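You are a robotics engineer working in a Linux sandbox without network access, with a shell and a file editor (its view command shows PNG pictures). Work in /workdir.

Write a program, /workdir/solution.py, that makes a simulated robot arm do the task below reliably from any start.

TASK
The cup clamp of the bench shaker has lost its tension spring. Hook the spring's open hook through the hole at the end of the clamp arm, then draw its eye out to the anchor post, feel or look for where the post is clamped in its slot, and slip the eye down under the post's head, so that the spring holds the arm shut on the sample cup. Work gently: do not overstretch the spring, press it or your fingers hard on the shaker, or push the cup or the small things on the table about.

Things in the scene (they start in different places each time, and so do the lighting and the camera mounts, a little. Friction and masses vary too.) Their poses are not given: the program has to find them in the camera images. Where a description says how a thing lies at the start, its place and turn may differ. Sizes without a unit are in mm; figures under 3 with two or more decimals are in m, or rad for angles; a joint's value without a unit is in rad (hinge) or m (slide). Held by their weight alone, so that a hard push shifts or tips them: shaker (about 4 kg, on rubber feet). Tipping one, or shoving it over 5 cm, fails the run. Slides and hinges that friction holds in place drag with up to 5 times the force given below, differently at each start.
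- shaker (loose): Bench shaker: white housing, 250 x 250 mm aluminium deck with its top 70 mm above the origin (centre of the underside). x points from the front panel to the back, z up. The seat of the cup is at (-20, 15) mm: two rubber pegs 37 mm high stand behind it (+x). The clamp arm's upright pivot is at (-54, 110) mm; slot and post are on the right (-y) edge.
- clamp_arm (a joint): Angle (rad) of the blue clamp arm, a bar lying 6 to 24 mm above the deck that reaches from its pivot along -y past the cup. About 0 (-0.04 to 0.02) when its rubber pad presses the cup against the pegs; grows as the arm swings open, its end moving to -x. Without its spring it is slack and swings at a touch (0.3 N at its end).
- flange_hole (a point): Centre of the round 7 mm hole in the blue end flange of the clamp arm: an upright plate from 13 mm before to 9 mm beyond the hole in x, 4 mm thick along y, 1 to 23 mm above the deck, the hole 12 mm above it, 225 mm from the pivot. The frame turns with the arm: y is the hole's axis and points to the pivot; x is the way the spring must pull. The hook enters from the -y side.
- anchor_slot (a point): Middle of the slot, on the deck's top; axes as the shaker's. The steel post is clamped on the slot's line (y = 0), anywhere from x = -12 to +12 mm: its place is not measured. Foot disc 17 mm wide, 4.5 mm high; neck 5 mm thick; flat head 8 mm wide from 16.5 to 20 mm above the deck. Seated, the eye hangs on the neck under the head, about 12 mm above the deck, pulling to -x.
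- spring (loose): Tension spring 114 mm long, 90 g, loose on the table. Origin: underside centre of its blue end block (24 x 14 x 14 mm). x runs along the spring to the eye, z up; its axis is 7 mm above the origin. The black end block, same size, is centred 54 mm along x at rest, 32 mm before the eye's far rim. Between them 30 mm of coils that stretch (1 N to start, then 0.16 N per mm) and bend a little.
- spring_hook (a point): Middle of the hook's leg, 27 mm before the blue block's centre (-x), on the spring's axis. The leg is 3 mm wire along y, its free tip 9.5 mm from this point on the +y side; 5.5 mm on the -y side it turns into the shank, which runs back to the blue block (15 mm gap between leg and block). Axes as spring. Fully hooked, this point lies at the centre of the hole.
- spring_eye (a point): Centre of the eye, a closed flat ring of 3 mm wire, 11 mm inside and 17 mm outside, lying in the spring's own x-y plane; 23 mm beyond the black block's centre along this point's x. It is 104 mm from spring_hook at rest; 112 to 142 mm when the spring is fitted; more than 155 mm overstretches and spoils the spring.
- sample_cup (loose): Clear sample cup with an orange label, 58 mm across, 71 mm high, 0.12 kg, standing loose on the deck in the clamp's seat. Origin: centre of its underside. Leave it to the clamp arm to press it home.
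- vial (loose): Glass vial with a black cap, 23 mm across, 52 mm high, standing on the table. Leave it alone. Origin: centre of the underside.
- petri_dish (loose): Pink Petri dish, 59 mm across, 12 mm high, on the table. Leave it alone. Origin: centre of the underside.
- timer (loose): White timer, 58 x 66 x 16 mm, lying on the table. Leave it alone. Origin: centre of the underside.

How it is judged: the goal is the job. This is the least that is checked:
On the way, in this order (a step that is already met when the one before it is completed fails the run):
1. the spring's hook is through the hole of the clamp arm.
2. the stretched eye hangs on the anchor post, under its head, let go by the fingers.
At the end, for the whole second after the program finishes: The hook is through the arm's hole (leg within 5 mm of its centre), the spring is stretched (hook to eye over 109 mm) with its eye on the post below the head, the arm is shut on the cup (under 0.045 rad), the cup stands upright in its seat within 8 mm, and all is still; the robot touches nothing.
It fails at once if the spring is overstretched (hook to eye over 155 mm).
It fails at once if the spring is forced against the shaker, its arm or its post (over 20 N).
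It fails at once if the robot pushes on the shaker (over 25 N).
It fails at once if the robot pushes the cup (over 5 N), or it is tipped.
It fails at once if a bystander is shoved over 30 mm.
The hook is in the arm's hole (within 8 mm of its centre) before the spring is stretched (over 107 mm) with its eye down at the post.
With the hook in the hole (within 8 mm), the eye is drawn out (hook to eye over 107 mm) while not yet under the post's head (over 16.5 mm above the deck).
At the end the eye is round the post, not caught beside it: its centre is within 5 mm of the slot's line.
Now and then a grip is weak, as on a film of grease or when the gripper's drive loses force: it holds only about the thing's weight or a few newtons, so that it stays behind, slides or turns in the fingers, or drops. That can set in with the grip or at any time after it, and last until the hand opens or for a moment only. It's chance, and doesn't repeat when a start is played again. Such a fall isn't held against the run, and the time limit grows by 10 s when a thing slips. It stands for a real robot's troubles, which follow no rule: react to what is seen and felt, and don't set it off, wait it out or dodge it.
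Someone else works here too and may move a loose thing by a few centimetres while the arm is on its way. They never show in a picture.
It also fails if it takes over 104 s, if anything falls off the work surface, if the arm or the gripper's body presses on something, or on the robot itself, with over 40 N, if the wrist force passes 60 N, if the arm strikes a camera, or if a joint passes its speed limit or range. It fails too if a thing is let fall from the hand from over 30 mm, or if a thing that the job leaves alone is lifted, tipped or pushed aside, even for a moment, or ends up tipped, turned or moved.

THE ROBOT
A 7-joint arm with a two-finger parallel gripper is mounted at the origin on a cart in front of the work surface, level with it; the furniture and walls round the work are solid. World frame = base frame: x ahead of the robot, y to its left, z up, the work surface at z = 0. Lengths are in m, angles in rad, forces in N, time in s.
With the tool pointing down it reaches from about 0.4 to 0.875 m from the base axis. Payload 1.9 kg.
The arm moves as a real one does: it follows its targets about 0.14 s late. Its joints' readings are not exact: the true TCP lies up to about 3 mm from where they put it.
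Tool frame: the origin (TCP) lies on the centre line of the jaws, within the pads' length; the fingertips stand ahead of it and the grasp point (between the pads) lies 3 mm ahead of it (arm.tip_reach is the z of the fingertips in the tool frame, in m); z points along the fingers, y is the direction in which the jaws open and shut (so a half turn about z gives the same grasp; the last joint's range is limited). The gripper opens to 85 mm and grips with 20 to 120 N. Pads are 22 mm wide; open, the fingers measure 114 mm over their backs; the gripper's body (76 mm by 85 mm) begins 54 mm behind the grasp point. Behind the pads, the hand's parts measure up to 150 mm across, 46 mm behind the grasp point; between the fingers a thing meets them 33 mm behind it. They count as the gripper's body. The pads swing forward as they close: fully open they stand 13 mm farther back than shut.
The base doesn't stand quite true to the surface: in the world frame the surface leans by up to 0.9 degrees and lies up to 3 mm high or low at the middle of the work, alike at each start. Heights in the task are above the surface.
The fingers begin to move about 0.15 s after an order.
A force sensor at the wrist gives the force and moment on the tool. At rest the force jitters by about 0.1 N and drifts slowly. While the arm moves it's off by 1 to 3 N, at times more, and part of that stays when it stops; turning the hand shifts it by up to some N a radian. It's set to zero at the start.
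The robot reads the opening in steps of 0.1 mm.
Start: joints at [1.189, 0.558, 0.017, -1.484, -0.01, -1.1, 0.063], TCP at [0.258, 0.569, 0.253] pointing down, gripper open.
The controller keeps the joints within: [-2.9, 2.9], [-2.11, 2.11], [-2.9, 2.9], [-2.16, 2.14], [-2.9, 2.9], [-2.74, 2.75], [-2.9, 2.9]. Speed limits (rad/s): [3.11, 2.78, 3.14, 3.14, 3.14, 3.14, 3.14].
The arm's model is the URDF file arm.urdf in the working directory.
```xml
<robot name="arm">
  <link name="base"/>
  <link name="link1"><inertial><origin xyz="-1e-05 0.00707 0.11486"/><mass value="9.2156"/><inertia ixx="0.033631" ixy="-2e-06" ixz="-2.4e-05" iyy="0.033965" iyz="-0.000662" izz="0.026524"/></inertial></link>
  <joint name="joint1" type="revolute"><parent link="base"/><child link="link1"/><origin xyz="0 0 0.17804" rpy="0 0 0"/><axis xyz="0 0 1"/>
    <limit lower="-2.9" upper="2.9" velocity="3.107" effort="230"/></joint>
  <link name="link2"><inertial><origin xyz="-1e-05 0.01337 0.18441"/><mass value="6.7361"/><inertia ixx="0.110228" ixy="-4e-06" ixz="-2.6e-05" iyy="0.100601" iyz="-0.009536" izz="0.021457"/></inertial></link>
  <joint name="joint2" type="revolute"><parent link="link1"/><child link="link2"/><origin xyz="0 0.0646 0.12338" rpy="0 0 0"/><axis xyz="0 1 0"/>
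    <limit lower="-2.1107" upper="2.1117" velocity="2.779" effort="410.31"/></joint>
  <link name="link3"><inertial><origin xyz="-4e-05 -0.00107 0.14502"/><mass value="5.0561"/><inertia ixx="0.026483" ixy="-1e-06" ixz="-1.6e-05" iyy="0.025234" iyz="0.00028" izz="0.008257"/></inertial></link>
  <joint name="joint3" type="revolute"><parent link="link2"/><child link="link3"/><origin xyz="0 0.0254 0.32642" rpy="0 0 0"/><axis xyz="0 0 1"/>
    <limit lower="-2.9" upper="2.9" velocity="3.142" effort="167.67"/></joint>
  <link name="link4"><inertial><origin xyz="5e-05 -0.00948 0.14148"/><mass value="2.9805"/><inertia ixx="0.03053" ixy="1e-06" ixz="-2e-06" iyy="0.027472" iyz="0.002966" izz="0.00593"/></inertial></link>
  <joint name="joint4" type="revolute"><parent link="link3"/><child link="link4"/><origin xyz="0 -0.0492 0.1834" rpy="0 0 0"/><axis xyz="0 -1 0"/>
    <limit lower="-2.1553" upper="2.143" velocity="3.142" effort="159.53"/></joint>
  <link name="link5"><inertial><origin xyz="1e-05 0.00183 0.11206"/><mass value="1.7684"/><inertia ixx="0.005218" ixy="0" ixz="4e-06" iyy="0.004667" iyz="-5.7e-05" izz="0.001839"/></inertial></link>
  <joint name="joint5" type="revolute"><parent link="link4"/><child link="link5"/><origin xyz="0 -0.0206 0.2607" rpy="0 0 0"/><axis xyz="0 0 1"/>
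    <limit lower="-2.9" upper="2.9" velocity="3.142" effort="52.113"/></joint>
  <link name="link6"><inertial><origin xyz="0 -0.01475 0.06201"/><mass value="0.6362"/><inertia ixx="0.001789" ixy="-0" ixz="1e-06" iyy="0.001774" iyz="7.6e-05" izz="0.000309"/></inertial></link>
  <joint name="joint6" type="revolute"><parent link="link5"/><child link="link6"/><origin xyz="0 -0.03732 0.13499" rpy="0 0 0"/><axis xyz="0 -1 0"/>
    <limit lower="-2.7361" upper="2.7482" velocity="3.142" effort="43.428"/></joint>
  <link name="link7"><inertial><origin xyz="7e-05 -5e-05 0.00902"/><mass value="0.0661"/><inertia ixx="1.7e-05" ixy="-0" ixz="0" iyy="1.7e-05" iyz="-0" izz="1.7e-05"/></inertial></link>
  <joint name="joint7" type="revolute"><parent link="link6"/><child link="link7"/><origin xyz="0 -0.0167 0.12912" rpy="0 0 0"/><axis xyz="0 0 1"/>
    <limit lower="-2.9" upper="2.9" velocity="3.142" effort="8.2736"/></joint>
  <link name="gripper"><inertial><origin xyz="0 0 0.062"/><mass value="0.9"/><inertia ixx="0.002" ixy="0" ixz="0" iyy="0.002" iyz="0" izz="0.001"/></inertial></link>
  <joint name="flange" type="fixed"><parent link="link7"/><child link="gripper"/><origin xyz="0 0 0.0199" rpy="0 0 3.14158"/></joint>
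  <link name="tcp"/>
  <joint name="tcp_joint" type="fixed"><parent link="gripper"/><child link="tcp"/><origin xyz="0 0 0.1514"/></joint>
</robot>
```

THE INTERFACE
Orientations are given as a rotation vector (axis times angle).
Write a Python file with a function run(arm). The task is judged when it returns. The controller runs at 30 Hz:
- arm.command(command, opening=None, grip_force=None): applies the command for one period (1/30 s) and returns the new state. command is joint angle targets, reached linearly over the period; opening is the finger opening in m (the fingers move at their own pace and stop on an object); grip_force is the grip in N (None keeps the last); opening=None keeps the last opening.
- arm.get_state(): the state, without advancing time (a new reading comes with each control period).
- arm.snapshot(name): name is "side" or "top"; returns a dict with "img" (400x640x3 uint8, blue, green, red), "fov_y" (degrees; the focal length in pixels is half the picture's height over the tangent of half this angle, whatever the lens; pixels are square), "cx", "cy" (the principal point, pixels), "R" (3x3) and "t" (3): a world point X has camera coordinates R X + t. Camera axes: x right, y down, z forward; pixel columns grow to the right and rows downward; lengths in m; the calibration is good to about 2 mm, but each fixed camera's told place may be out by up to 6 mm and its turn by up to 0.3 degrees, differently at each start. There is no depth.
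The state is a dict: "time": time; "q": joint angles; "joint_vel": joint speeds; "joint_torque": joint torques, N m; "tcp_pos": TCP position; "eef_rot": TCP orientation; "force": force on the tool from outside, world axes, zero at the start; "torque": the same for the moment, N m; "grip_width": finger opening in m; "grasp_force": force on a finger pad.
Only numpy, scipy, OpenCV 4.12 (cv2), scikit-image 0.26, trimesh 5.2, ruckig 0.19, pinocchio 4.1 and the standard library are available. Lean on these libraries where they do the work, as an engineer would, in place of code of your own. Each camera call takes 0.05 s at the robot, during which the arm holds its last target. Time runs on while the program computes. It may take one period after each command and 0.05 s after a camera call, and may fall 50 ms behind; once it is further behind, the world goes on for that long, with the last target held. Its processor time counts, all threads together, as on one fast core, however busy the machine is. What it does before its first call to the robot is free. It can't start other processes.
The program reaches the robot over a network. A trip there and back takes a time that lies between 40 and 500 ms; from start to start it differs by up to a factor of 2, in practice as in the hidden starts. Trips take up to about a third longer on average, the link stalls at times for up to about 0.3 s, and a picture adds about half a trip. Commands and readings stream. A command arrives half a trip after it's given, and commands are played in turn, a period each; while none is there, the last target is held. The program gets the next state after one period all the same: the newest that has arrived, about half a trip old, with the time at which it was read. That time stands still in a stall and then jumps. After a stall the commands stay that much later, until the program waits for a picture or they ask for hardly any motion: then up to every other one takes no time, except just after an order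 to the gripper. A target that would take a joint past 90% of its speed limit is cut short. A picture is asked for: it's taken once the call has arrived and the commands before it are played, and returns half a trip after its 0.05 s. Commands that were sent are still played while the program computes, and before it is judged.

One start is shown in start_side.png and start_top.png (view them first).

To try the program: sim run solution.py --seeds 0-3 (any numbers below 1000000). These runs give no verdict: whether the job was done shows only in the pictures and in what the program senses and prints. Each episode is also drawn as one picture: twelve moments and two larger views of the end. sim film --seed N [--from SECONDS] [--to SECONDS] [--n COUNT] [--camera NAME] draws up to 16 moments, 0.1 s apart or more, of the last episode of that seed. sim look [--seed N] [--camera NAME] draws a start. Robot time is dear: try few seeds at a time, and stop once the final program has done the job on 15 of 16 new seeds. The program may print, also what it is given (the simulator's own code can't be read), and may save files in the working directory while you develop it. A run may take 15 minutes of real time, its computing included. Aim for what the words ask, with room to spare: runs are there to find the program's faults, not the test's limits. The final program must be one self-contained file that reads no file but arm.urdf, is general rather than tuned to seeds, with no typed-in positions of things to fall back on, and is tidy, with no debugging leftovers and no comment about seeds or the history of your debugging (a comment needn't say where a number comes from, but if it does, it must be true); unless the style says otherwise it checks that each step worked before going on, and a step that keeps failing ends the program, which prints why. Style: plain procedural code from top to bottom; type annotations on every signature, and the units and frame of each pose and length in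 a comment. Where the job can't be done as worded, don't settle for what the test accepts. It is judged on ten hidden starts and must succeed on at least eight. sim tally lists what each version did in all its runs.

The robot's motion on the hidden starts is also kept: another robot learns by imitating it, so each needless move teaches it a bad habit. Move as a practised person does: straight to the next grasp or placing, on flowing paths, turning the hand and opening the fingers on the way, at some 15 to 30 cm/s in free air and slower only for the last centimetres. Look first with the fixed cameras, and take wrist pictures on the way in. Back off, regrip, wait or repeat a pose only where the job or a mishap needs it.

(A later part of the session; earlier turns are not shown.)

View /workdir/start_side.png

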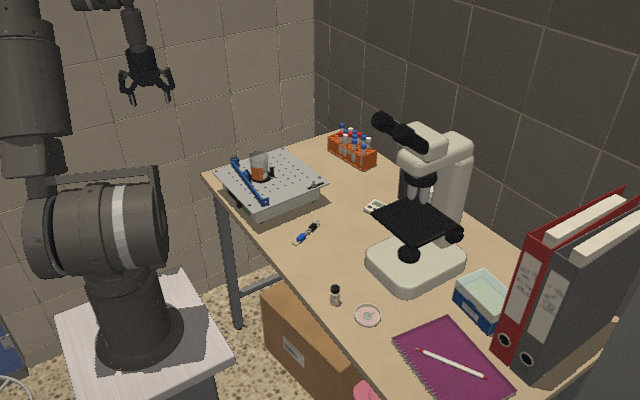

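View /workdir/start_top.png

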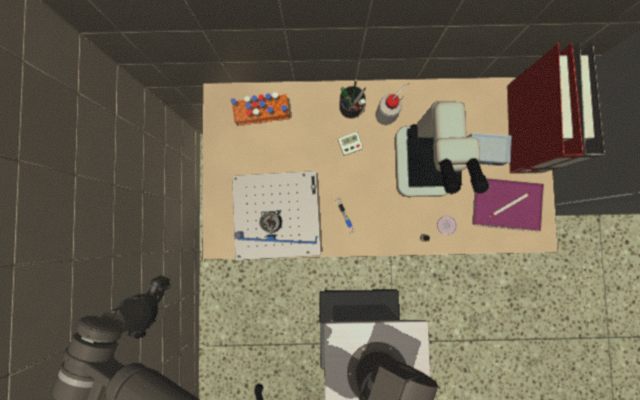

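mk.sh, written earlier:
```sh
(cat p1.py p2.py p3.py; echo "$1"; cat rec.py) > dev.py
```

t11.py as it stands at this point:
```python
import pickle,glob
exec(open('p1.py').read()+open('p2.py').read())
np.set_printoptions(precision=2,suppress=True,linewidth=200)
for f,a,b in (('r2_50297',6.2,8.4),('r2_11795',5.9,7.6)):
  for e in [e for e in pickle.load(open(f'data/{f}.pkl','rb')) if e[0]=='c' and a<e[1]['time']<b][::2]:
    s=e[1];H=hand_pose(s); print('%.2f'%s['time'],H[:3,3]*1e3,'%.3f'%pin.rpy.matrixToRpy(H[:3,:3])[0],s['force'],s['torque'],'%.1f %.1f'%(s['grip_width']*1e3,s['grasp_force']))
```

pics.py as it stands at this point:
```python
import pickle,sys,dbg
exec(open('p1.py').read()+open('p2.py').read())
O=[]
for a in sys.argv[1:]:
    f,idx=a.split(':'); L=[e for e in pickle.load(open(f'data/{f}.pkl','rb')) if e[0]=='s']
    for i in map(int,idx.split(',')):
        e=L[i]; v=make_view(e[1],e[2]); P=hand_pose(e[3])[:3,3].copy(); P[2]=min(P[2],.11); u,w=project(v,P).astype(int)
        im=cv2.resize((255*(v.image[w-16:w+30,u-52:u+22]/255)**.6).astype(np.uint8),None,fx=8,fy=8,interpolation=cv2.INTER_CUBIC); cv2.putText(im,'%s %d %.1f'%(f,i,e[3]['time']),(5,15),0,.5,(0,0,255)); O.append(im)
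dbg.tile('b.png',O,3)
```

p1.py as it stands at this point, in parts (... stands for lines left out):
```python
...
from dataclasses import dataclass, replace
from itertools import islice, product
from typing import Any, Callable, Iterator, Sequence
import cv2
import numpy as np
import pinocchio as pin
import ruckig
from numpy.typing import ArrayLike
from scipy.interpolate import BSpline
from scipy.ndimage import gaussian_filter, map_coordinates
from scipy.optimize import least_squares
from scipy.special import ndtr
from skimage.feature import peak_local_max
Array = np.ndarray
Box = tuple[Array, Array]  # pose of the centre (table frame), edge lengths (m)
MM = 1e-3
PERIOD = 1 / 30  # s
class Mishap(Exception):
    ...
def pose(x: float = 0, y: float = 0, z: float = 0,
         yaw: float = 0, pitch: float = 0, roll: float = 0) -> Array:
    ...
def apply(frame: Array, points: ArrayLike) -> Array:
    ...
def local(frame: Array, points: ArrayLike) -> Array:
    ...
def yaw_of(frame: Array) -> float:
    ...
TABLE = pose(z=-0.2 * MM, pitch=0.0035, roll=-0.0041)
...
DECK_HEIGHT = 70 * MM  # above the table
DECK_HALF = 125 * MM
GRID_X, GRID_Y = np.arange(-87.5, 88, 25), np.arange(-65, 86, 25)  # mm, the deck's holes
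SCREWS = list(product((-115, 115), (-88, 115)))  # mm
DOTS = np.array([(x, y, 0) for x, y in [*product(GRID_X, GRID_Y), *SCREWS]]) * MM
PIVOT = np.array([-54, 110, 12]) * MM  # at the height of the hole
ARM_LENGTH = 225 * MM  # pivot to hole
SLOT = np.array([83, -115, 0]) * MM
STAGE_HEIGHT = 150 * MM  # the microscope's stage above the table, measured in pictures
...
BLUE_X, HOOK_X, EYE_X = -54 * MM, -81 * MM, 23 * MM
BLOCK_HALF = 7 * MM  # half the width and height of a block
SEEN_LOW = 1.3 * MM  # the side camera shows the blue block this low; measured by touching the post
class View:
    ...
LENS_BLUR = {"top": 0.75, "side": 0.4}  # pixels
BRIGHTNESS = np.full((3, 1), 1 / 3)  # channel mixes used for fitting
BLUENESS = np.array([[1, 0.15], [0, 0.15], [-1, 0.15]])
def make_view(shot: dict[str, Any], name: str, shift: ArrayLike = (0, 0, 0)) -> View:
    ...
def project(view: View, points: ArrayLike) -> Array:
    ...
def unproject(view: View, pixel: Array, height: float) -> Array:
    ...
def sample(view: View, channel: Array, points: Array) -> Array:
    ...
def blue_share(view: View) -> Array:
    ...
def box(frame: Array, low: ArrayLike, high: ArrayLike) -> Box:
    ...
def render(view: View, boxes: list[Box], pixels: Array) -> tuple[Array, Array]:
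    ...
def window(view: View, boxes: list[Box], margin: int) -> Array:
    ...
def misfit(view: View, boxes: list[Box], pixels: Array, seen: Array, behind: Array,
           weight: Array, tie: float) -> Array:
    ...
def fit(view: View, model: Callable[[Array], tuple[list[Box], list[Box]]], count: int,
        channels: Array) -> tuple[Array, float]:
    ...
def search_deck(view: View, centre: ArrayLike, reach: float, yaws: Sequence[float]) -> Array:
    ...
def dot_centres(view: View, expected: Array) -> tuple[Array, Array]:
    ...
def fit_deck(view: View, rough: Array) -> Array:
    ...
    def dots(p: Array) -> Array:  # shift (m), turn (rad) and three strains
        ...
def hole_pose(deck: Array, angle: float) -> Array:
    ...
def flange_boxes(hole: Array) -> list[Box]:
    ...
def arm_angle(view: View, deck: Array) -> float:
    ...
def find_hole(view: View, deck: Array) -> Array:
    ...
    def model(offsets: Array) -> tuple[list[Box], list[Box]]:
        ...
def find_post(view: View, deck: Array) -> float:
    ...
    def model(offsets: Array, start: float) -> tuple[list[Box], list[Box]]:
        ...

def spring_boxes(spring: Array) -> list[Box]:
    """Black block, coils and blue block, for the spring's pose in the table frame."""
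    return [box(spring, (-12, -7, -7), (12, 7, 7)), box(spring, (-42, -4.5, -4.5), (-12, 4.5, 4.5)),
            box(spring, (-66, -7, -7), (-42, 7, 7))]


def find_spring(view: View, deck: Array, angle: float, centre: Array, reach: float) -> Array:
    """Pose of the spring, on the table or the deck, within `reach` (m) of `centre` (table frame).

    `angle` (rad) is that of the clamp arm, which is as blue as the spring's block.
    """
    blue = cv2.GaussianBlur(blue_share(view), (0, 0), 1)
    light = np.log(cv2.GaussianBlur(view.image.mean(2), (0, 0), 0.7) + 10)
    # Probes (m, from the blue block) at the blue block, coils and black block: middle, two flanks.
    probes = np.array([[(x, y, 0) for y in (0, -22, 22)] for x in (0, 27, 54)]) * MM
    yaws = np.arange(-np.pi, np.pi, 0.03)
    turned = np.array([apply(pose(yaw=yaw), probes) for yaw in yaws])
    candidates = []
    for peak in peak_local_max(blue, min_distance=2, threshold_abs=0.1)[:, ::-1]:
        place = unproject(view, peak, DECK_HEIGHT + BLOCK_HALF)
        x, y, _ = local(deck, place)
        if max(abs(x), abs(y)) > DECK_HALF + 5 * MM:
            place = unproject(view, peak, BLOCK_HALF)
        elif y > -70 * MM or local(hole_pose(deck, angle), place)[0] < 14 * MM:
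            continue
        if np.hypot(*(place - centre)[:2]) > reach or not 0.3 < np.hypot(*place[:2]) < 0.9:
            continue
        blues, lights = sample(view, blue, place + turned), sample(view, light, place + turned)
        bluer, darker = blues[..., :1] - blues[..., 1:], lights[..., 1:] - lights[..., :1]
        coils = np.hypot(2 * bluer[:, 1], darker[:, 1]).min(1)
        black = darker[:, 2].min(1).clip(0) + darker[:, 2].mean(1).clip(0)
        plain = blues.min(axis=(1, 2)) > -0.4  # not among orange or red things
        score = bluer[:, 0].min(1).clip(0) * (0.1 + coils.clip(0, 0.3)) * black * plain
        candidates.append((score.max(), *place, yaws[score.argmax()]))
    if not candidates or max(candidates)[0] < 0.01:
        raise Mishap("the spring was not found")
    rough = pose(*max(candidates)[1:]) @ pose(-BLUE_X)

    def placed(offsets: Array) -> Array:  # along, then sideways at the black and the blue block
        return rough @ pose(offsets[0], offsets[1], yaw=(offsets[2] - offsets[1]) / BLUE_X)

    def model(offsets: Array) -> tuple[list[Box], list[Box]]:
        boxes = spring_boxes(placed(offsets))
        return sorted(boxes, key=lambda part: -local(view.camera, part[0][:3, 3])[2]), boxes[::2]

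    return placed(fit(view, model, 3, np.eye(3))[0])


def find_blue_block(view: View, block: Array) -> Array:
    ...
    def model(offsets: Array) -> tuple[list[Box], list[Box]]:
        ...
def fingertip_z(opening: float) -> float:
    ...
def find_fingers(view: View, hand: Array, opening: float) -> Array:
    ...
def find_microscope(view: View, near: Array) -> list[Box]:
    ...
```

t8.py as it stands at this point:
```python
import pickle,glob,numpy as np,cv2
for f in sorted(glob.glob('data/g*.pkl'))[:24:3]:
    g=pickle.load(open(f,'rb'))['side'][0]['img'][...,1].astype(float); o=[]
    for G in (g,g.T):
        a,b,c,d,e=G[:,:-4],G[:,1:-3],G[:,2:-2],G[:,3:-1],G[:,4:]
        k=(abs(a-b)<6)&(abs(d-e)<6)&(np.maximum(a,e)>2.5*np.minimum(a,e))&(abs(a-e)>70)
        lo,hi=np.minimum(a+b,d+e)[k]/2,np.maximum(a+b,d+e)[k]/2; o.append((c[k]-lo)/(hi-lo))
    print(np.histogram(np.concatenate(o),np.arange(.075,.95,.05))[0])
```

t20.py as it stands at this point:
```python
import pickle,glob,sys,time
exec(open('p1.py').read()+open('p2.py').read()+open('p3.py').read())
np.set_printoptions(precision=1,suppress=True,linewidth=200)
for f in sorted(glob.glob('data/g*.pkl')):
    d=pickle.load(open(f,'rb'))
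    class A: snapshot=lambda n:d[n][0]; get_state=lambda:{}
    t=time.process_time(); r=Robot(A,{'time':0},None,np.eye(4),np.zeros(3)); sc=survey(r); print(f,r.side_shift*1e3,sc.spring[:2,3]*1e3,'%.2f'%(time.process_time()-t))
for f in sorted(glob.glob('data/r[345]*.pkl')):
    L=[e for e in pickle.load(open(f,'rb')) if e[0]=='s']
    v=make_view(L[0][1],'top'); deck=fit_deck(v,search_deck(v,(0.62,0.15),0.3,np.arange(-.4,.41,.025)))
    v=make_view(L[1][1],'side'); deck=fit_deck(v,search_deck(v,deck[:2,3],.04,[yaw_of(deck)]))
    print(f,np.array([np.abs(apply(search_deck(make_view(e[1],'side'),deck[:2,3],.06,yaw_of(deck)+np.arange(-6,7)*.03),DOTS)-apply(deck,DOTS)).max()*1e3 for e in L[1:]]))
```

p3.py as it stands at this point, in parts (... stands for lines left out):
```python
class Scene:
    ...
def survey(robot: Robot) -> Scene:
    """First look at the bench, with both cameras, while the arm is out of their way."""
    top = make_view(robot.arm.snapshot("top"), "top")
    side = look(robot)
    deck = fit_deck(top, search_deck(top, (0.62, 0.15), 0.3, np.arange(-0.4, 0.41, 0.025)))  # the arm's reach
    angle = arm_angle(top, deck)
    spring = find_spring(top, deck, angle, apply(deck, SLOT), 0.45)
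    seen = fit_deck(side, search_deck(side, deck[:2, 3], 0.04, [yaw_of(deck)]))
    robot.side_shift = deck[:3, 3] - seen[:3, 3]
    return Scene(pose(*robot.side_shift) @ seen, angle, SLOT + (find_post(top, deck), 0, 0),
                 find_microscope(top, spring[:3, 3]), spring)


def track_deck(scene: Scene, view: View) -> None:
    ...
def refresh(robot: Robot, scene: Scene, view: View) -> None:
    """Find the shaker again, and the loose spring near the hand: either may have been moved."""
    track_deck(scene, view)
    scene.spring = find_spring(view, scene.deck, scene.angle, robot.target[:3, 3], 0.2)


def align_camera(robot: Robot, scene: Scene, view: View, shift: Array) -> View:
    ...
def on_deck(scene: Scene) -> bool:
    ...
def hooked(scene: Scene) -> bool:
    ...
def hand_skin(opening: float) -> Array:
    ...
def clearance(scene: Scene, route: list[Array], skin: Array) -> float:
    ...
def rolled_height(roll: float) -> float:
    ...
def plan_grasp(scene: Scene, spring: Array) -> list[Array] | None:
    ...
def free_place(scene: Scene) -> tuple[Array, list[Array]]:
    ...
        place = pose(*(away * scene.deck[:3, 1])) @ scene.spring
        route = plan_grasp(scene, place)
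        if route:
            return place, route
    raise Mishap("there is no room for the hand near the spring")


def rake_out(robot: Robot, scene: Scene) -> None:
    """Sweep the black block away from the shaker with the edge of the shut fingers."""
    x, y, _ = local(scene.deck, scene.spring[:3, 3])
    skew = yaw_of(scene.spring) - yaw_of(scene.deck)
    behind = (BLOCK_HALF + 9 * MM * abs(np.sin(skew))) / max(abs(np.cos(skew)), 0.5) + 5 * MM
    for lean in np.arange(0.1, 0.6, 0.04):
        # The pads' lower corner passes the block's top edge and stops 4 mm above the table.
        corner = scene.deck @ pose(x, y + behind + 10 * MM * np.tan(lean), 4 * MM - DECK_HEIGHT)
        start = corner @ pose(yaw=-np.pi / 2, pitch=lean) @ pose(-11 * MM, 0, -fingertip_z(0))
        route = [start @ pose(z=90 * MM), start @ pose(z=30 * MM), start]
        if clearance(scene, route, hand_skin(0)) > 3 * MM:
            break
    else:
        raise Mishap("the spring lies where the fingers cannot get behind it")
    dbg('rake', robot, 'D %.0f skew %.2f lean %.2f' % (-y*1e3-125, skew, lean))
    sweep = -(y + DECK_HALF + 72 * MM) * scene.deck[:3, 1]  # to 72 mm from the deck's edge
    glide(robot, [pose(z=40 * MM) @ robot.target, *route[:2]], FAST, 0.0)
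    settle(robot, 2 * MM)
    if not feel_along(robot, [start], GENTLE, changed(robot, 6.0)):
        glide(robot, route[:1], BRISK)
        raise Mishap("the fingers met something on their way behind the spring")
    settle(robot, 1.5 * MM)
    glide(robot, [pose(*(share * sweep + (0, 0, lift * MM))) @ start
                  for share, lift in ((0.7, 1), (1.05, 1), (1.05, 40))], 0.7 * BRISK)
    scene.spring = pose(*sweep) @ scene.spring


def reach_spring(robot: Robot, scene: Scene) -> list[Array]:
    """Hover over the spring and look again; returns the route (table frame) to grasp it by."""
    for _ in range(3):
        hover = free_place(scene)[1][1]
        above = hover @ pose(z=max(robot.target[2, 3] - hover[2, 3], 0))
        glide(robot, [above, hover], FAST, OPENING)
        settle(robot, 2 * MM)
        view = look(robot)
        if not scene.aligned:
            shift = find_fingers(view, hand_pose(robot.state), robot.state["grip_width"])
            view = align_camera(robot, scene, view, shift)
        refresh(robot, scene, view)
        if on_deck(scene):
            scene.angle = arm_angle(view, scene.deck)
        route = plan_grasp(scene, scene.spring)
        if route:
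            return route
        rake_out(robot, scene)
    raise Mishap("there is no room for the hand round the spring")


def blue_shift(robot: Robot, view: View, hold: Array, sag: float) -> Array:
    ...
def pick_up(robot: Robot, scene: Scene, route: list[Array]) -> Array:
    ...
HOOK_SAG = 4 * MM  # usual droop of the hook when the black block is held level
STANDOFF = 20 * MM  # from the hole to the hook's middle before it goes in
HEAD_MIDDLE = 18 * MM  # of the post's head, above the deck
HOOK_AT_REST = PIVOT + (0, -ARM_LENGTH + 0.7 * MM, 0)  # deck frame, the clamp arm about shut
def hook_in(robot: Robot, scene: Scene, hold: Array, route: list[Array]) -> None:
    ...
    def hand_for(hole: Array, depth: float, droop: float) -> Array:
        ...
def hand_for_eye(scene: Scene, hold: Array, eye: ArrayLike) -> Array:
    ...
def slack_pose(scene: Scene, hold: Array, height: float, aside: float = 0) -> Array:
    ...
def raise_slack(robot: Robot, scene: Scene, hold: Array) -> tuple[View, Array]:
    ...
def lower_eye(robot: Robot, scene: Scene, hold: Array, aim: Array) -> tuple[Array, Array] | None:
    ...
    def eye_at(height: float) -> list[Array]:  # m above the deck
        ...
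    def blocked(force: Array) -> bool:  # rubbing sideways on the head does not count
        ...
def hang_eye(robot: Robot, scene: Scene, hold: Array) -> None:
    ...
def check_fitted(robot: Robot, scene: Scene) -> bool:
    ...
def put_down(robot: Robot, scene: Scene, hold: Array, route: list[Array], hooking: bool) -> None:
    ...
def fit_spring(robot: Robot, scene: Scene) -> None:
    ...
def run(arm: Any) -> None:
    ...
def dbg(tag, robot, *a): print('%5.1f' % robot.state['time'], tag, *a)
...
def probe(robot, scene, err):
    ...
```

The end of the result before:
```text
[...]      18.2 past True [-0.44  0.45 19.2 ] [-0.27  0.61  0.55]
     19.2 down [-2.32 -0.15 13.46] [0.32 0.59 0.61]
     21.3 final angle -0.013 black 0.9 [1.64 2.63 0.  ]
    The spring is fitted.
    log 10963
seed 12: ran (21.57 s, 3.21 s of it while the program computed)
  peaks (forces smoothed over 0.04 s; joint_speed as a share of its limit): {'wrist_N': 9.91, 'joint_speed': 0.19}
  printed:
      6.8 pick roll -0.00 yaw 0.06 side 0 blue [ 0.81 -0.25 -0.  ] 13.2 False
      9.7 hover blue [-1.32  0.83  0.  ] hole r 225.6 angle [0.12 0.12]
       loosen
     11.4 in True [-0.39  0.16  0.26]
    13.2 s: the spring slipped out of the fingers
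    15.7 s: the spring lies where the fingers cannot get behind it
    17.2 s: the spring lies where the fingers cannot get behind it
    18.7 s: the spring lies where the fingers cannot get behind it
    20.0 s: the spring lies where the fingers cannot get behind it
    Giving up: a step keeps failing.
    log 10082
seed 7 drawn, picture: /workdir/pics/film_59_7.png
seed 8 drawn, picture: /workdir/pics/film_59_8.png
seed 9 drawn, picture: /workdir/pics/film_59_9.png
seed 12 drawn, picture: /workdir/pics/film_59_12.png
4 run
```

```bash
cd /workdir && export OMP_NUM_THREADS=1; cat > t21.py <<'E'
import pickle,sys,dbg
exec(open('p1.py').read()+open('p2.py').read())
O=[]
for a in sys.argv[1:]:
    f,idx=a.split(':'); L=[e for e in pickle.load(open(f'data/{f}.pkl','rb')) if e[0]=='s']
    for i in map(int,idx.split(',')):
        e=L[i]; im=cv2.resize(e[1]['img'][110:330,190:440],None,fx=3,fy=3,interpolation=cv2.INTER_CUBIC); cv2.putText(im,'%s %d %.1f'%(f,i,e[3]['time']),(5,15),0,.5,(0,0,255)); O.append(im)
dbg.tile('b.png',O,2)
E
python t21.py m1_35939:1,2 m1_10082:5,6; python - <<'E'
import pickle
exec(open('p1.py').read()+open('p2.py').read()+open('p3.py').read())
np.set_printoptions(precision=3,suppress=True)
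L=[e for e in pickle.load(open('data/m1_35939.pkl','rb')) if e[0]=='s']
it=iter(L)
class A: snapshot=lambda n:next(it)[1]; get_state=lambda:{}
r=Robot(A,{'time':0},None,np.eye(4),np.zeros(3)); sc=survey(r); print(sc.spring[:3,3],yaw_of(sc.spring),r.side_shift)
for e in L[2:]: print(e[3]['time'],hand_pose(e[3])[:3,3],yaw_of(hand_pose(e[3])),e[3]['q'])
src=open('p1.py').read().replace("    if not candidates or max","    print(np.array(sorted(candidates)[::-1][:3]).round(3).tolist())\n    if not candidates or max"); exec(src)
v=make_view(L[2][1],'side',r.side_shift); find_spring(v,sc.deck,sc.angle,hand_pose(L[2][3])[:3,3],.2)
E
```

View /workdir/b.png

```text
[ 0.503 -0.028  0.007] -0.19538437666803005 [ 0.004 -0.005  0.   ]
4.9417 [ 0.502 -0.028  0.069] -0.1953691760475713 [ 0.015  0.64   0.    -1.977 -0.007 -0.53   0.217]
8.4167 [ 0.45  -0.057  0.065] -1.4937269450492372 [-0.047  0.597 -0.001 -2.112 -0.01  -0.436  1.455]
10.8917 [ 0.499 -0.028  0.07 ] -0.1779344005727775 [ 0.016  0.636 -0.001 -1.987 -0.011 -0.522  0.203]
14.35 [ 0.45  -0.056  0.065] -1.4674138401675094 [-0.046  0.597  0.    -2.112 -0.008 -0.436  1.429]
14.9417 [ 0.449 -0.056  0.065] -1.4701012964435953 [-0.046  0.597  0.    -2.113 -0.008 -0.436  1.432]
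15.4 [ 0.449 -0.056  0.065] -1.4706571624694964 [-0.046  0.597  0.001 -2.113 -0.008 -0.435  1.432]
17.7667 [ 0.498 -0.028  0.07 ] -0.1902220986857955 [ 0.015  0.636  0.001 -1.987 -0.01  -0.522  0.214]
[[0.406, 0.447, -0.014, 0.007, -1.642]]
```

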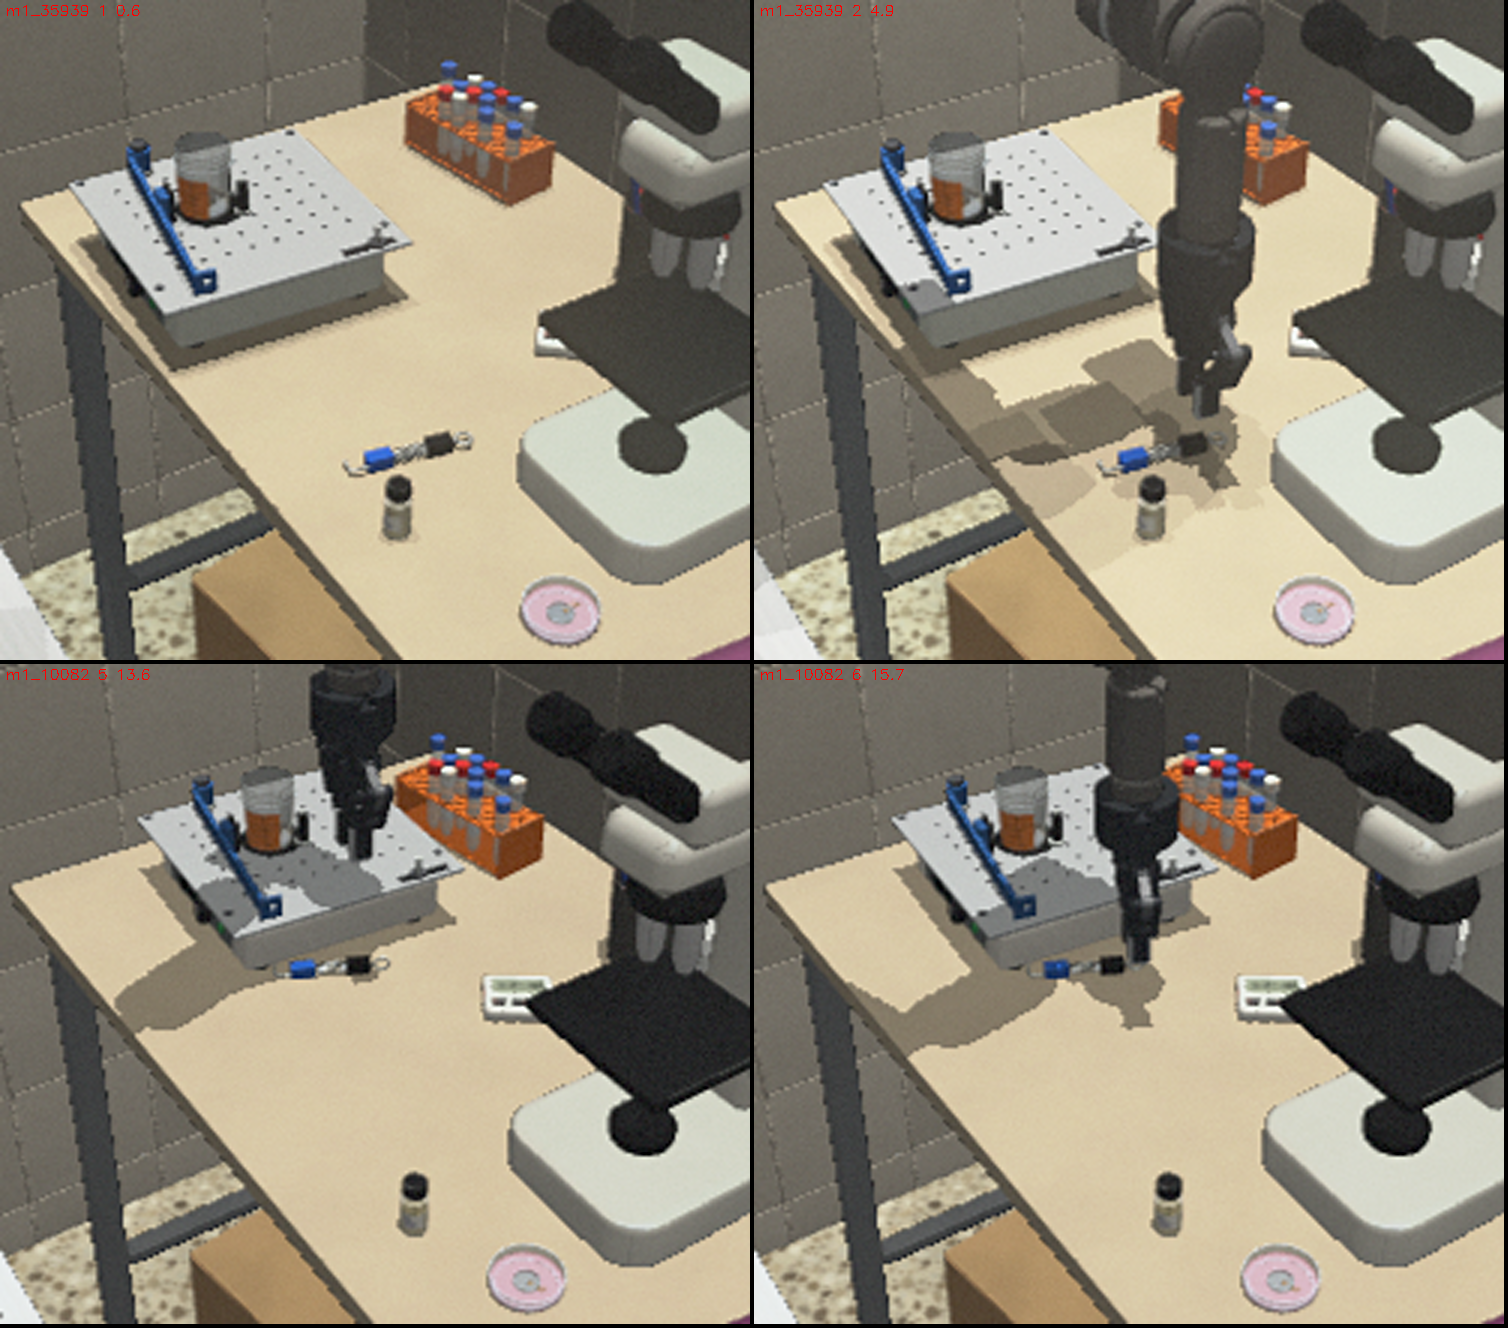

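```bash
cd /workdir && export OMP_NUM_THREADS=1 OPENBLAS_NUM_THREADS=1; cat > t22.py <<'E'
import pickle,glob,sys
src=open('p1.py').read().replace("        candidates.append(","        ALL.append((score,place,yaws))\n        candidates.append(")
exec(src+open('p2.py').read()+open('p3.py').read())
np.set_printoptions(precision=2,suppress=True,linewidth=200)
def margin(v,sc,c,r):
    global ALL; ALL=[]
    s=find_spring(v,sc.deck,sc.angle,c,r); b=apply(s,(BLUE_X,0,0)); best=max(a[0].max() for a in ALL)
    oth=max((a[0]*((np.cos(a[2]-yaw_of(s))<.9)|(np.linalg.norm(a[1]-b)>.015))).max() for a in ALL)
    return '%.2f/%.2f yaw %5.2f D %3.0f'%(best,oth,yaw_of(s),-local(sc.deck,s[:3,3])[1]*1e3-125)
ALL=[]
for f in sorted(glob.glob('data/g*.pkl')):
    d=pickle.load(open(f,'rb'))
    class A: snapshot=lambda n:d[n][0]; get_state=lambda:{}
    r=Robot(A,{'time':0},None,np.eye(4),np.zeros(3)); sc=survey(r)
    print(f,margin(make_view(d['top'][0],'top'),sc,sc.deck@pose(*SLOT),.45),'|',margin(make_view(d['side'][0],'side',r.side_shift),sc,sc.spring,.2))
for f in sorted(glob.glob('data/r[345]*.pkl')+glob.glob('data/r6*')+glob.glob('data/m*')):
    L=[e for e in pickle.load(open(f,'rb')) if e[0]=='s']
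    class A: snapshot=lambda n:L[n=='side'][1]; get_state=lambda:{}
    r=Robot(A,{'time':0},None,np.eye(4),np.zeros(3)); sc=survey(r); o=[]
    for e in L[1:]:
        if .02<e[3]['grip_width']<.03 and len(o)<4:
            v=make_view(e[1],'side',r.side_shift); H=hand_pose(e[3])
            if H[2,3]>.1: sc.angle=arm_angle(v,sc.deck)
            o.append(margin(v,sc,H,.2))
    print(f[5:-4],' | '.join(o))
E
python - <<'E'
s=open('p1.py').read()
s=s.replace('''def find_spring(view: View, deck: Array, angle: float, centre: Array, reach: float) -> Array:
    """Pose of the spring, on the table or the deck, within `reach` (m) of `centre` (table frame).

    `angle` (rad) is that of the clamp arm, which is as blue as the spring's block.
    """''','''def find_spring(view: View, deck: Array, angle: float, near: Array, reach: float) -> Array:
    """Pose of the spring, on the table or the deck, within `reach` (m) of the pose `near`.

    Poses are in the table frame. `angle` (rad) is that of the clamp arm, which is blue too.
    """''').replace("(place - centre)[:2]","(place - near[:3, 3])[:2]")
open('p1.py','w').write(s)
s=open('p3.py').read()
s=s.replace("apply(deck, SLOT), 0.45","deck @ pose(*SLOT), 0.45").replace("scene.angle, robot.target[:3, 3], 0.2","scene.angle, robot.target, 0.2")
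open('p3.py','w').write(s)
E
python t22.py
```

```text
data/g0.pkl 0.44/0.08 yaw  0.04 D 117 | 0.87/0.01 yaw  0.02 D 119
data/g02200.pkl 0.32/0.08 yaw  0.19 D 163 | 0.77/0.00 yaw  0.20 D 165
data/g1.pkl 0.57/0.08 yaw -0.09 D 151 | 0.74/0.00 yaw -0.10 D 153
data/g10082.pkl 0.38/0.12 yaw  0.04 D 197 | 0.99/0.00 yaw  0.07 D 198
data/g10963.pkl 0.43/0.11 yaw  0.22 D 147 | 0.42/0.00 yaw  0.24 D 148
data/g13938.pkl 0.22/0.01 yaw -0.04 D  22 | 0.83/0.08 yaw -0.02 D  23
data/g2.pkl 0.50/0.09 yaw -0.42 D 133 | 0.84/0.01 yaw -0.42 D 134
data/g21132.pkl 0.51/0.09 yaw  0.77 D  45 | 0.85/0.00 yaw  0.76 D  47
data/g3.pkl 0.23/0.13 yaw -0.16 D 289 | 0.77/0.00 yaw -0.16 D 287
data/g35939.pkl 0.48/0.18 yaw -0.20 D 197 | 0.59/0.46 yaw -0.19 D 199
data/g37122.pkl 0.53/0.07 yaw  0.21 D 135 | 0.76/0.01 yaw  0.22 D 137
data/g43839.pkl 0.35/0.12 yaw  0.10 D  92 | 0.36/0.00 yaw  0.10 D  94
data/g46396.pkl 0.25/0.05 yaw  0.23 D  40 | 0.16/0.00 yaw  0.24 D  42
data/g47034.pkl 0.45/0.09 yaw -0.28 D 117 | 0.24/0.00 yaw -0.28 D 119
data/g48364.pkl 0.28/0.02 yaw  0.32 D 233 | 0.90/0.00 yaw  0.32 D 234
data/g65805.pkl 0.46/0.15 yaw -0.59 D 115 | 0.13/0.01 yaw -0.58 D 117
data/g73461.pkl 0.49/0.11 yaw -0.18 D  76 | 0.60/0.00 yaw -0.18 D  77
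data/g73778.pkl 0.23/0.00 yaw  0.51 D 277 | 0.84/0.31 yaw  0.51 D 279
data/g76370.pkl 0.44/0.11 yaw  0.26 D 162 | 0.78/0.00 yaw  0.27 D 162
data/g76818.pkl 0.42/0.12 yaw  0.43 D 146 | 0.92/0.00 yaw  0.43 D 149
data/g83864.pkl 0.25/0.01 yaw  0.25 D  33 | 0.86/0.00 yaw  0.25 D  33
data/g85429.pkl 0.19/0.00 yaw  0.34 D  67 | 0.84/0.01 yaw  0.35 D  68
data/g86838.pkl 0.51/0.15 yaw  0.23 D  67 | 0.47/0.00 yaw  0.23 D  69
data/g89799.pkl 0.48/0.11 yaw  0.48 D 231 | 0.81/0.00 yaw  0.48 D 237
m1_10082 0.59/0.04 yaw  0.06 D 198 | 0.46/0.04 yaw -0.44 D  18 | 0.45/0.04 yaw -0.44 D  18 | 0.53/0.03 yaw -0.43 D  18
m1_10963 0.16/0.04 yaw  0.25 D 157 | 0.10/0.03 yaw  2.30 D -57
m1_35939 0.41/0.36 yaw -1.74 D 237 | 0.17/0.16 yaw -0.18 D 199 | 0.41/0.30 yaw -1.74 D 237 | 0.16/0.14 yaw -2.29 D 235
m1_43839 0.12/0.03 yaw  0.12 D  80 | 0.08/0.06 yaw -3.07 D -15
r3_13938 0.52/0.05 yaw -0.03 D  23 | 0.61/0.04 yaw -0.81 D  67 | 0.37/0.37 yaw -0.11 D -14 | 0.34/0.33 yaw  2.09 D -57
r3_50297 0.54/0.02 yaw -0.42 D 134 | 0.22/0.10 yaw  0.10 D -12 | 0.25/0.21 yaw  0.09 D -12 | 0.26/0.15 yaw  2.59 D -49
r3_63934 0.55/0.04 yaw -0.14 D 265 | 0.24/0.09 yaw  2.35 D -50
r3_64438 0.85/0.07 yaw -0.09 D 160 | 0.29/0.14 yaw  2.19 D -57
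r4_46396 0.11/0.01 yaw  0.23 D  42 | 0.11/0.01 yaw -0.09 D  60 | 0.03/0.03 yaw -0.03 D -17 | 0.04/0.03 yaw -0.02 D -18
r4_63934 0.56/0.04 yaw -0.14 D 265 | 0.20/0.10 yaw  2.39 D -50
r4_64438 0.84/0.07 yaw -0.09 D 160 | 0.36/0.23 yaw  2.27 D -50
r4_73778 0.75/0.59 yaw  0.51 D 279 | 0.19/0.06 yaw  2.30 D -56
r5_21132 0.54/0.28 yaw  0.77 D  49 | 0.59/0.25 yaw  0.74 D  50 | 0.73/0.22 yaw  0.74 D  50 | 0.61/0.22 yaw  0.74 D  50
r5_46396 0.11/0.01 yaw  0.23 D  43 | 0.11/0.01 yaw -0.12 D  61 | 0.06/0.01 yaw  2.21 D -51
r5_65805 0.17/0.03 yaw -0.58 D 117 | 0.07/0.07 yaw -3.00 D   2
r5_86838 0.16/0.02 yaw  0.23 D  69 | 0.08/0.08 yaw  2.28 D -50
r6_21132 0.58/0.26 yaw  0.77 D  50 | 0.21/0.11 yaw  2.34 D -48
r6_50297 0.56/0.03 yaw -0.42 D 134 | 0.25/0.04 yaw  2.43 D -56
r6_76818 0.64/0.04 yaw  0.44 D 148 | 0.28/0.09 yaw  2.46 D -47
r6_83864 0.66/0.07 yaw  0.26 D  33 | 0.57/0.02 yaw -0.28 D  61 | 0.20/0.03 yaw  2.31 D -50
```

```bash
cd /workdir && export OMP_NUM_THREADS=1 OPENBLAS_NUM_THREADS=1; python - <<'E'
s=open('p1.py').read()
s=s.replace('''        plain = blues.min(axis=(1, 2)) > -0.4  # not among orange or red things
        score = bluer[:, 0].min(1).clip(0) * (0.1 + coils.clip(0, 0.3)) * black * plain
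''','''        plain = (blues.min(axis=(1, 2)) > -0.4) & (blues[:, 2, 0] < 0.12)  # no red near, black not blue
        wiry = sample(view, rough, place + turned[:, 1, 0]).clip(0.02, 0.1) / 0.1
        score = bluer[:, 0].min(1).clip(0) * (0.1 + coils.clip(0, 0.3)) * black * plain * wiry * likely
''').replace('''    candidates = []
''','''    likely = 0.15 + np.exp(2.5 * (np.cos(yaws - yaw_of(near)) - 1))  # it has seldom turned far
    candidates = []
''').replace('''    # Probes (m, from the blue''','''    fine = np.log(view.image.mean(2) + 10) - light
    rough = np.sqrt(cv2.blur(fine ** 2, (3, 3)).clip(0))
    # Probes (m, from the blue''').replace("max(candidates)[0] < 0.01","max(candidates)[0] < 0.002").replace("    rough = np.sqrt(cv2","    texture = np.sqrt(cv2").replace("sample(view, rough,","sample(view, texture,")
open('p1.py','w').write(s)
E
sed -i 's/%.2f\/%.2f yaw/%.3f\/%.3f yaw/' t22.py; python t22.py
```

```text
data/g0.pkl 0.196/0.030 yaw  0.04 D 117 | 0.886/0.001 yaw  0.02 D 119
data/g02200.pkl 0.138/0.008 yaw  0.19 D 163 | 0.722/0.000 yaw  0.20 D 165
data/g1.pkl 0.474/0.021 yaw -0.09 D 151 | 0.839/0.000 yaw -0.10 D 153
data/g10082.pkl 0.281/0.042 yaw  0.04 D 197 | 1.102/0.000 yaw  0.07 D 198
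data/g10963.pkl 0.184/0.040 yaw  0.22 D 147 | 0.337/0.000 yaw  0.24 D 148
data/g13938.pkl 0.136/0.000 yaw -0.04 D  22 | 0.924/0.013 yaw -0.02 D  23
data/g2.pkl 0.175/0.010 yaw -0.42 D 133 | 0.945/0.001 yaw -0.42 D 134
data/g21132.pkl 0.098/0.031 yaw  0.77 D  45 | 0.840/0.001 yaw  0.76 D  47
data/g3.pkl 0.070/0.014 yaw -0.16 D 289 | 0.831/0.000 yaw -0.16 D 287
data/g35939.pkl 0.133/0.034 yaw -0.20 D 197 | 0.568/0.121 yaw -0.19 D 199
data/g37122.pkl 0.231/0.027 yaw  0.21 D 135 | 0.857/0.001 yaw  0.22 D 137
data/g43839.pkl 0.188/0.021 yaw  0.10 D  92 | 0.375/0.000 yaw  0.10 D  94
data/g46396.pkl 0.097/0.013 yaw  0.23 D  40 | 0.150/0.000 yaw  0.24 D  42
data/g47034.pkl 0.194/0.014 yaw -0.28 D 117 | 0.268/0.000 yaw -0.28 D 119
data/g48364.pkl 0.127/0.003 yaw  0.32 D 233 | 0.983/0.000 yaw  0.32 D 234
data/g65805.pkl 0.100/0.060 yaw -0.59 D 115 | 0.095/0.001 yaw -0.58 D 117
data/g73461.pkl 0.184/0.063 yaw -0.18 D  76 | 0.687/0.000 yaw -0.18 D  77
data/g73778.pkl 0.056/0.000 yaw  0.51 D 277 | 0.674/0.049 yaw  0.51 D 279
data/g76370.pkl 0.233/0.012 yaw  0.26 D 162 | 0.889/0.000 yaw  0.27 D 162
data/g76818.pkl 0.177/0.038 yaw  0.43 D 146 | 1.041/0.000 yaw  0.43 D 149
data/g83864.pkl 0.127/0.000 yaw  0.25 D  33 | 0.992/0.000 yaw  0.25 D  33
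data/g85429.pkl 0.043/0.000 yaw  0.34 D  67 | 0.789/0.001 yaw  0.35 D  68
data/g86838.pkl 0.290/0.017 yaw  0.23 D  67 | 0.537/0.000 yaw  0.23 D  69
data/g89799.pkl 0.184/0.039 yaw  0.48 D 231 | 0.900/0.000 yaw  0.48 D 237
m1_10082 0.617/0.016 yaw  0.06 D 198 | 0.481/0.005 yaw -0.44 D  18 | 0.385/0.016 yaw -0.44 D  18 | 0.590/0.012 yaw -0.43 D  18
m1_10963 0.164/0.004 yaw  0.24 D 157 | 0.014/0.005 yaw -0.05 D -11
m1_35939 0.275/0.103 yaw -0.20 D 200 | 0.075/0.042 yaw -2.38 D 234 | 0.343/0.107 yaw -0.19 D 199 | 0.075/0.048 yaw -2.33 D 234
m1_43839 0.136/0.007 yaw  0.12 D  80 | 0.042/0.012 yaw  0.03 D -13
r3_13938 0.597/0.005 yaw -0.03 D  23 | 0.242/0.004 yaw -0.81 D  67 | 0.422/0.009 yaw -0.11 D -14 | 0.377/0.013 yaw -0.12 D -13
r3_50297 0.559/0.005 yaw -0.42 D 134 | 0.182/0.007 yaw  0.10 D -12 | 0.259/0.011 yaw  0.09 D -12 | 0.069/0.024 yaw  0.06 D -11
r3_63934 0.610/0.015 yaw -0.14 D 265 | 0.037/0.026 yaw -0.26 D   2
r3_64438 0.980/0.038 yaw -0.09 D 160 | 0.032/0.022 yaw -0.25 D  -8
r4_46396 0.088/0.002 yaw  0.23 D  42 | 0.106/0.002 yaw -0.09 D  60 | 0.033/0.002 yaw -0.03 D -17 | 0.035/0.002 yaw -0.02 D -18
r4_63934 0.621/0.014 yaw -0.14 D 265 | 0.063/0.011 yaw -0.05 D -10
r4_64438 0.964/0.039 yaw -0.09 D 160 | 0.026/0.021 yaw -0.26 D  -7
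r4_73778 0.611/0.092 yaw  0.51 D 279 | 0.021/0.015 yaw -0.10 D -13
r5_21132 0.459/0.071 yaw  0.76 D  49 | 0.334/0.155 yaw  0.74 D  50 | 0.485/0.117 yaw  0.74 D  50 | 0.322/0.130 yaw  0.74 D  50
r5_46396 0.084/0.002 yaw  0.23 D  43 | 0.104/0.002 yaw -0.12 D  61 | 0.006/0.004 yaw -0.37 D   5
r5_65805 0.131/0.011 yaw -0.58 D 117 | 0.015/0.010 yaw -0.64 D  16
r5_86838 0.170/0.003 yaw  0.23 D  69 | 0.033/0.011 yaw -0.12 D -11
r6_21132 0.425/0.055 yaw  0.77 D  50 | 0.124/0.016 yaw -0.04 D -11
r6_50297 0.567/0.005 yaw -0.42 D 134 | 0.027/0.005 yaw  0.06 D -11
r6_76818 0.736/0.005 yaw  0.44 D 148 | 0.054/0.014 yaw -0.31 D  -2
r6_83864 0.751/0.024 yaw  0.26 D  33 | 0.485/0.004 yaw -0.28 D  61 | 0.015/0.010 yaw -1.00 D  29
```

```bash
cd /workdir && export OMP_NUM_THREADS=1 OPENBLAS_NUM_THREADS=1; sed -i 's/clip(0.02, 0.1) \/ 0.1/clip(0.015, 0.06) \/ 0.06/' p1.py; python t22.py | awk '{print $1,$2,$8}' | head -24 | tr '\n' ';'; python - <<'E'
s=open('p3.py').read()
i=s.index('def rake_out'); j=s.index('def reach_spring')
s=s[:i]+'''def plan_rake(scene: Scene) -> tuple[Array, bool]:
    """Hand pose (table frame) to rake from, and whether it is behind the black block or on top.

    The shut fingers lean away from the deck as little as will do; their lower corner does the work.
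    """
    x, y, _ = local(scene.deck, scene.spring[:3, 3])
    skew = yaw_of(scene.spring) - yaw_of(scene.deck)
    beyond = (BLOCK_HALF + 9 * MM * abs(np.sin(skew))) / max(abs(np.cos(skew)), 0.5) + 5 * MM
    for behind, lean in product((True, False), np.arange(0.1, 0.7, 0.05)):
        aside, height = (beyond + 7 * MM * np.tan(lean), BLOCK_HALF) if behind else (1 * MM, 2 * BLOCK_HALF)
        corner = scene.deck @ pose(x, y + aside, height - DECK_HEIGHT)
        hand = corner @ pose(yaw=-np.pi / 2, pitch=lean) @ pose(-11 * MM, 0, -fingertip_z(0))
        if clearance(scene, [hand @ pose(z=90 * MM), hand], hand_skin(0)) > 3 * MM:
            dbg0('rake D %.0f skew %.2f lean %.2f %s' % (-y*1e3-125, skew, lean, behind))
            return hand, behind
    raise Mishap("the spring lies where the fingers cannot get at it")


def rake_out(robot: Robot, scene: Scene) -> None:
    """Sweep the black block away from the shaker, or drag it if there is no getting behind it."""
    start, behind = plan_rake(scene)
    gap = -local(scene.deck, scene.spring[:3, 3])[1] - DECK_HALF
    sweep = (gap - 72 * MM) * scene.deck[:3, 1]  # to 72 mm from the deck's edge
    glide(robot, [pose(z=40 * MM) @ robot.target, start @ pose(z=90 * MM), start @ pose(z=25 * MM)], FAST, 0.0)
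    settle(robot, 2 * MM)
    if not feel_along(robot, [start if behind else start @ pose(z=3 * MM)], GENTLE, changed(robot, 6.0)):
        glide(robot, [start @ pose(z=60 * MM)], BRISK)
        raise Mishap("the fingers met something on their way to the spring")
    settle(robot, 1.5 * MM)
    if not behind:
        feel_along(robot, [start @ pose(z=-4 * MM)], CREEP, changed(robot, 2.0))
    glide(robot, [pose(*(share * sweep + (0, 0, lift))) @ robot.target
                  for share, lift in ((0.7, 0), (1.05, 0), (1.05, 40 * MM))], 0.7 * BRISK if behind else GENTLE)
    scene.spring = pose(*sweep) @ scene.spring


'''+s[j:]+"\ndbg0=print\n"
open('p3.py','w').write(s)
E
sh mk.sh "TAG='m2'; EMU={'35939':('pick',22,.017,6),'43839':('pick',1,.01395,999),'10963':('sight',20,.0139,999),'10082':('hover',10,.017,6)}"; cat emu.py >> dev.py; sim run dev.py --seeds 7,8,9,12
```

```text
data/g0.pkl 0.327/0.049 0.983/0.001;data/g02200.pkl 0.229/0.011 0.863/0.000;data/g1.pkl 0.658/0.032 0.839/0.000;data/g10082.pkl 0.423/0.068 1.119/0.000;data/g10963.pkl 0.306/0.067 0.469/0.000;data/g13938.pkl 0.226/0.000 0.924/0.021;data/g2.pkl 0.292/0.016 0.945/0.001;data/g21132.pkl 0.164/0.050 0.979/0.001;data/g3.pkl 0.117/0.024 0.857/0.000;data/g35939.pkl 0.222/0.044 0.662/0.121;data/g37122.pkl 0.386/0.042 0.857/0.001;data/g43839.pkl 0.314/0.035 0.398/0.000;data/g46396.pkl 0.161/0.022 0.188/0.000;data/g47034.pkl 0.323/0.023 0.268/0.000;data/g48364.pkl 0.211/0.005 1.023/0.000;data/g65805.pkl 0.166/0.100 0.141/0.001;data/g73461.pkl 0.307/0.065 0.687/0.000;data/g73778.pkl 0.093/0.000 0.961/0.049;data/g76370.pkl 0.389/0.020 0.889/0.000;data/g76818.pkl 0.295/0.062 1.041/0.000;data/g83864.pkl 0.212/0.000 0.992/0.000;data/g85429.pkl 0.072/0.000 0.960/0.001;data/g86838.pkl 0.483/0.027 0.537/0.000;data/g89799.pkl 0.306/0.066 0.919/0.000;seed 7: ran (45.43 s, 2.0 s of it while the program computed)
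  peaks (forces smoothed over 0.04 s; joint_speed as a share of its limit): {'wrist_N': 35.5, 'joint_speed': 0.39}
  printed:
      7.2 pick roll -0.00 yaw -0.20 side 0 blue [0.44 1.3  0.  ] 13.2 False
       loosen
    10.2 s: the spring slipped out of the fingers
     15.3 pick roll 0.00 yaw -0.01 side 0 blue [ 0.81  2.32 -0.  ] 14.3 False
     18.2 hover blue [1.07 4.39 0.  ] hole r 225.2 angle [0.11 0.12]
     19.9 in True [ 0.08 -0.5  -0.96]
     21.5 sight shift [3.27 6.15 0.  ] aside 0.0 angle 0.121
    24.1 s: the spring has shifted in the fingers
    29.5 s: the fingers missed the black block
    rake D 21 skew -0.18 lean 0.60 True
    36.6 s: the fingers met something on their way to the spring
    rake D 32 skew -0.35 lean 0.40 True
    43.8 s: the fingers met something on their way to the spring
    Giving up: a step keeps failing.
    log 35939
seed 8: stopped at 12.45 s: the force at the wrist passed 60 N (12.45 s, 0.52 s of it while the program computed)
  peaks (forces smoothed over 0.04 s; joint_speed as a share of its limit): {'wrist_N': 60.55, 'joint_speed': 0.21}; upsets: ['spring was moved 16 mm at 3.3 s']
  printed:
      6.8 pick roll -0.00 yaw 0.12 side 0 blue [ 1.77  0.56 -0.  ] 13.2 False
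       loosen
       w 13.9 f 1.3
    EXC py", line 546, in step
        state = robot.arm.command(robot.joints, opening, None if opening is None else GRIP)
      File "/workdir/dev.py", line 1090, in _c
        return _cmd(s,q,o,g)
      File "/workdir/dev.py", line 1061, in command
        def command(s,q,o=None,g=None): r=s.a.command(q,o,g); s.log.append(('c',r,np.array(q),o)); return r
                                          ~~~~~~~~~~~^^^^^^^
    Over: ended
    
    log 43839
seed 9: ran (37.52 s, 0.95 s of it while the program computed)
  peaks (forces smoothed over 0.04 s; joint_speed as a share of its limit): {'wrist_N': 11.05, 'joint_speed': 0.27}; upsets: ['spring was moved 22 mm at 3.3 s']
  printed:
      6.9 pick roll -0.00 yaw 0.25 side 0 blue [ 1.76  0.35 -0.  ] 13.2 False
      9.7 hover blue [-0.94  0.06 -0.  ] hole r 225.2 angle [0.15 0.15]
     11.6 in True [-1.08 -1.39 -1.21]
     13.3 sight shift [ 0.22 -0.43 -0.  ] aside 0.0 angle 0.031
       loosen
       w 13.9 f 3.2
     15.7 drawn post 93.1 pull [-5.18  1.54  0.32] need 3.6 lag [ 0.07 -0.45 -0.5  -0.08 -1.03  1.06  0.03]
     17.8 past False [ 0.55  0.3  20.21] [1.45 0.52 3.54]
     18.5 touch aim [0. 0.] [1.45 0.52 3.54]
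     20.5 sight shift [-10.41  -2.65  -0.  ] aside 0.0 angle 0.053
    23.0 s: the spring has shifted in the fingers
     26.9 pick roll 0.00 yaw 0.05 side 0 blue [ 0.7  -0.33  0.  ] 13.1 True
     28.2 sight shift [ 0.78 -0.32  0.  ] aside 0.0 angle 0.031
     30.6 drawn post 93.1 pull [-6.39  0.58 -0.11] need 3.6 lag [-0.06 -0.54  0.84  0.37  0.48  1.88 -0.08]
     33.0 past True [-0.25 -0.69 19.15] [ 0.74 -0.79  0.58]
     34.1 down [-2.23 -1.31 13.09] [ 0.83 -0.25  0.99]
     36.0 final angle -0.013 black -0.1 [1.65 1.16 0.  ]
    The spring is fitted.
    log 10963
seed 12: stopped at 65.20 s: the force at the wrist passed 60 N (65.2 s, 2.62 s of it while the program computed)
  peaks (forces smoothed over 0.04 s; joint_speed as a share of its limit): {'wrist_N': 63.92, 'joint_speed': 0.36}
  printed:
      7.0 pick roll -0.00 yaw 0.06 side 0 blue [0.74 0.78 0.  ] 13.2 False
      9.9 hover blue [-1.4   0.72  0.  ] hole r 225.5 angle [0.12 0.12]
       loosen
     11.7 in True [-0.35  0.99 -0.01]
    13.5 s: the spring slipped out of the fingers
    rake D 28 skew -0.02 lean 0.40 True
     26.1 pick roll 0.00 yaw -0.51 side 0 blue [ 0.13  0.37 -0.  ] 13.2 False
     28.3 hover blue [-0.48 -1.03  0.  ] hole r 225.6 angle [0.12 0.12]
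     29.8 in False [-0.6  -3.71 -0.83]
     31.4 hover blue [1.62 2.36 0.  ] hole r 225.5 angle [0.12 0.12]
     33.3 in False [-0.92 -3.05 -0.95]
     34.9 hover blue [-2.74 -4.5  -0.  ] hole r 225.6 angle [0.12 0.12]
     37.1 in False [-0.39 -3.23 -0.2 ]
    42.3 s: the hook would not go into the hole
     46.4 pick roll 0.07 yaw -0.49 side -0 blue [-0.52  1.7  -0.12] 13.3 False
     48.5 hover blue [-0.23 -0.76 -0.  ] hole r 225.6 angle [0.12 0.12]
     50.1 in False [-0.88 -2.93 -0.89]
     51.9 hover blue [ 1.76  1.93 -0.  ] hole r 225.7 angle [0.12 0.12]
     53.6 in False [-0.72 -3.19 -0.4 ]
     55.3 hover blue [-2.85 -4.18  0.  ] hole r 225.6 angle [0.12 0.12]
     57.2 in False [-1.42 -3.18 -0.55]
    62.3 s: the hook would not go into the hole
    EXC py", line 546, in step
        state = robot.arm.command(robot.joints, opening, None if opening is None else GRIP)
      File "/workdir/dev.py", line 1090, in _c
        return _cmd(s,q,o,g)
      File "/workdir/dev.py", line 1061, in command
        def command(s,q,o=None,g=None): r=s.a.command(q,o,g); s.log.append(('c',r,np.array(q),o)); return r
                                          ~~~~~~~~~~~^^^^^^^
    Over: ended
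    
    log 10082
seed 7 drawn, picture: /workdir/pics/film_63_7.png
seed 8 drawn, picture: /workdir/pics/film_63_8.png
seed 9 drawn, picture: /workdir/pics/film_63_9.png
seed 12 drawn, picture: /workdir/pics/film_63_12.png
4 run
```

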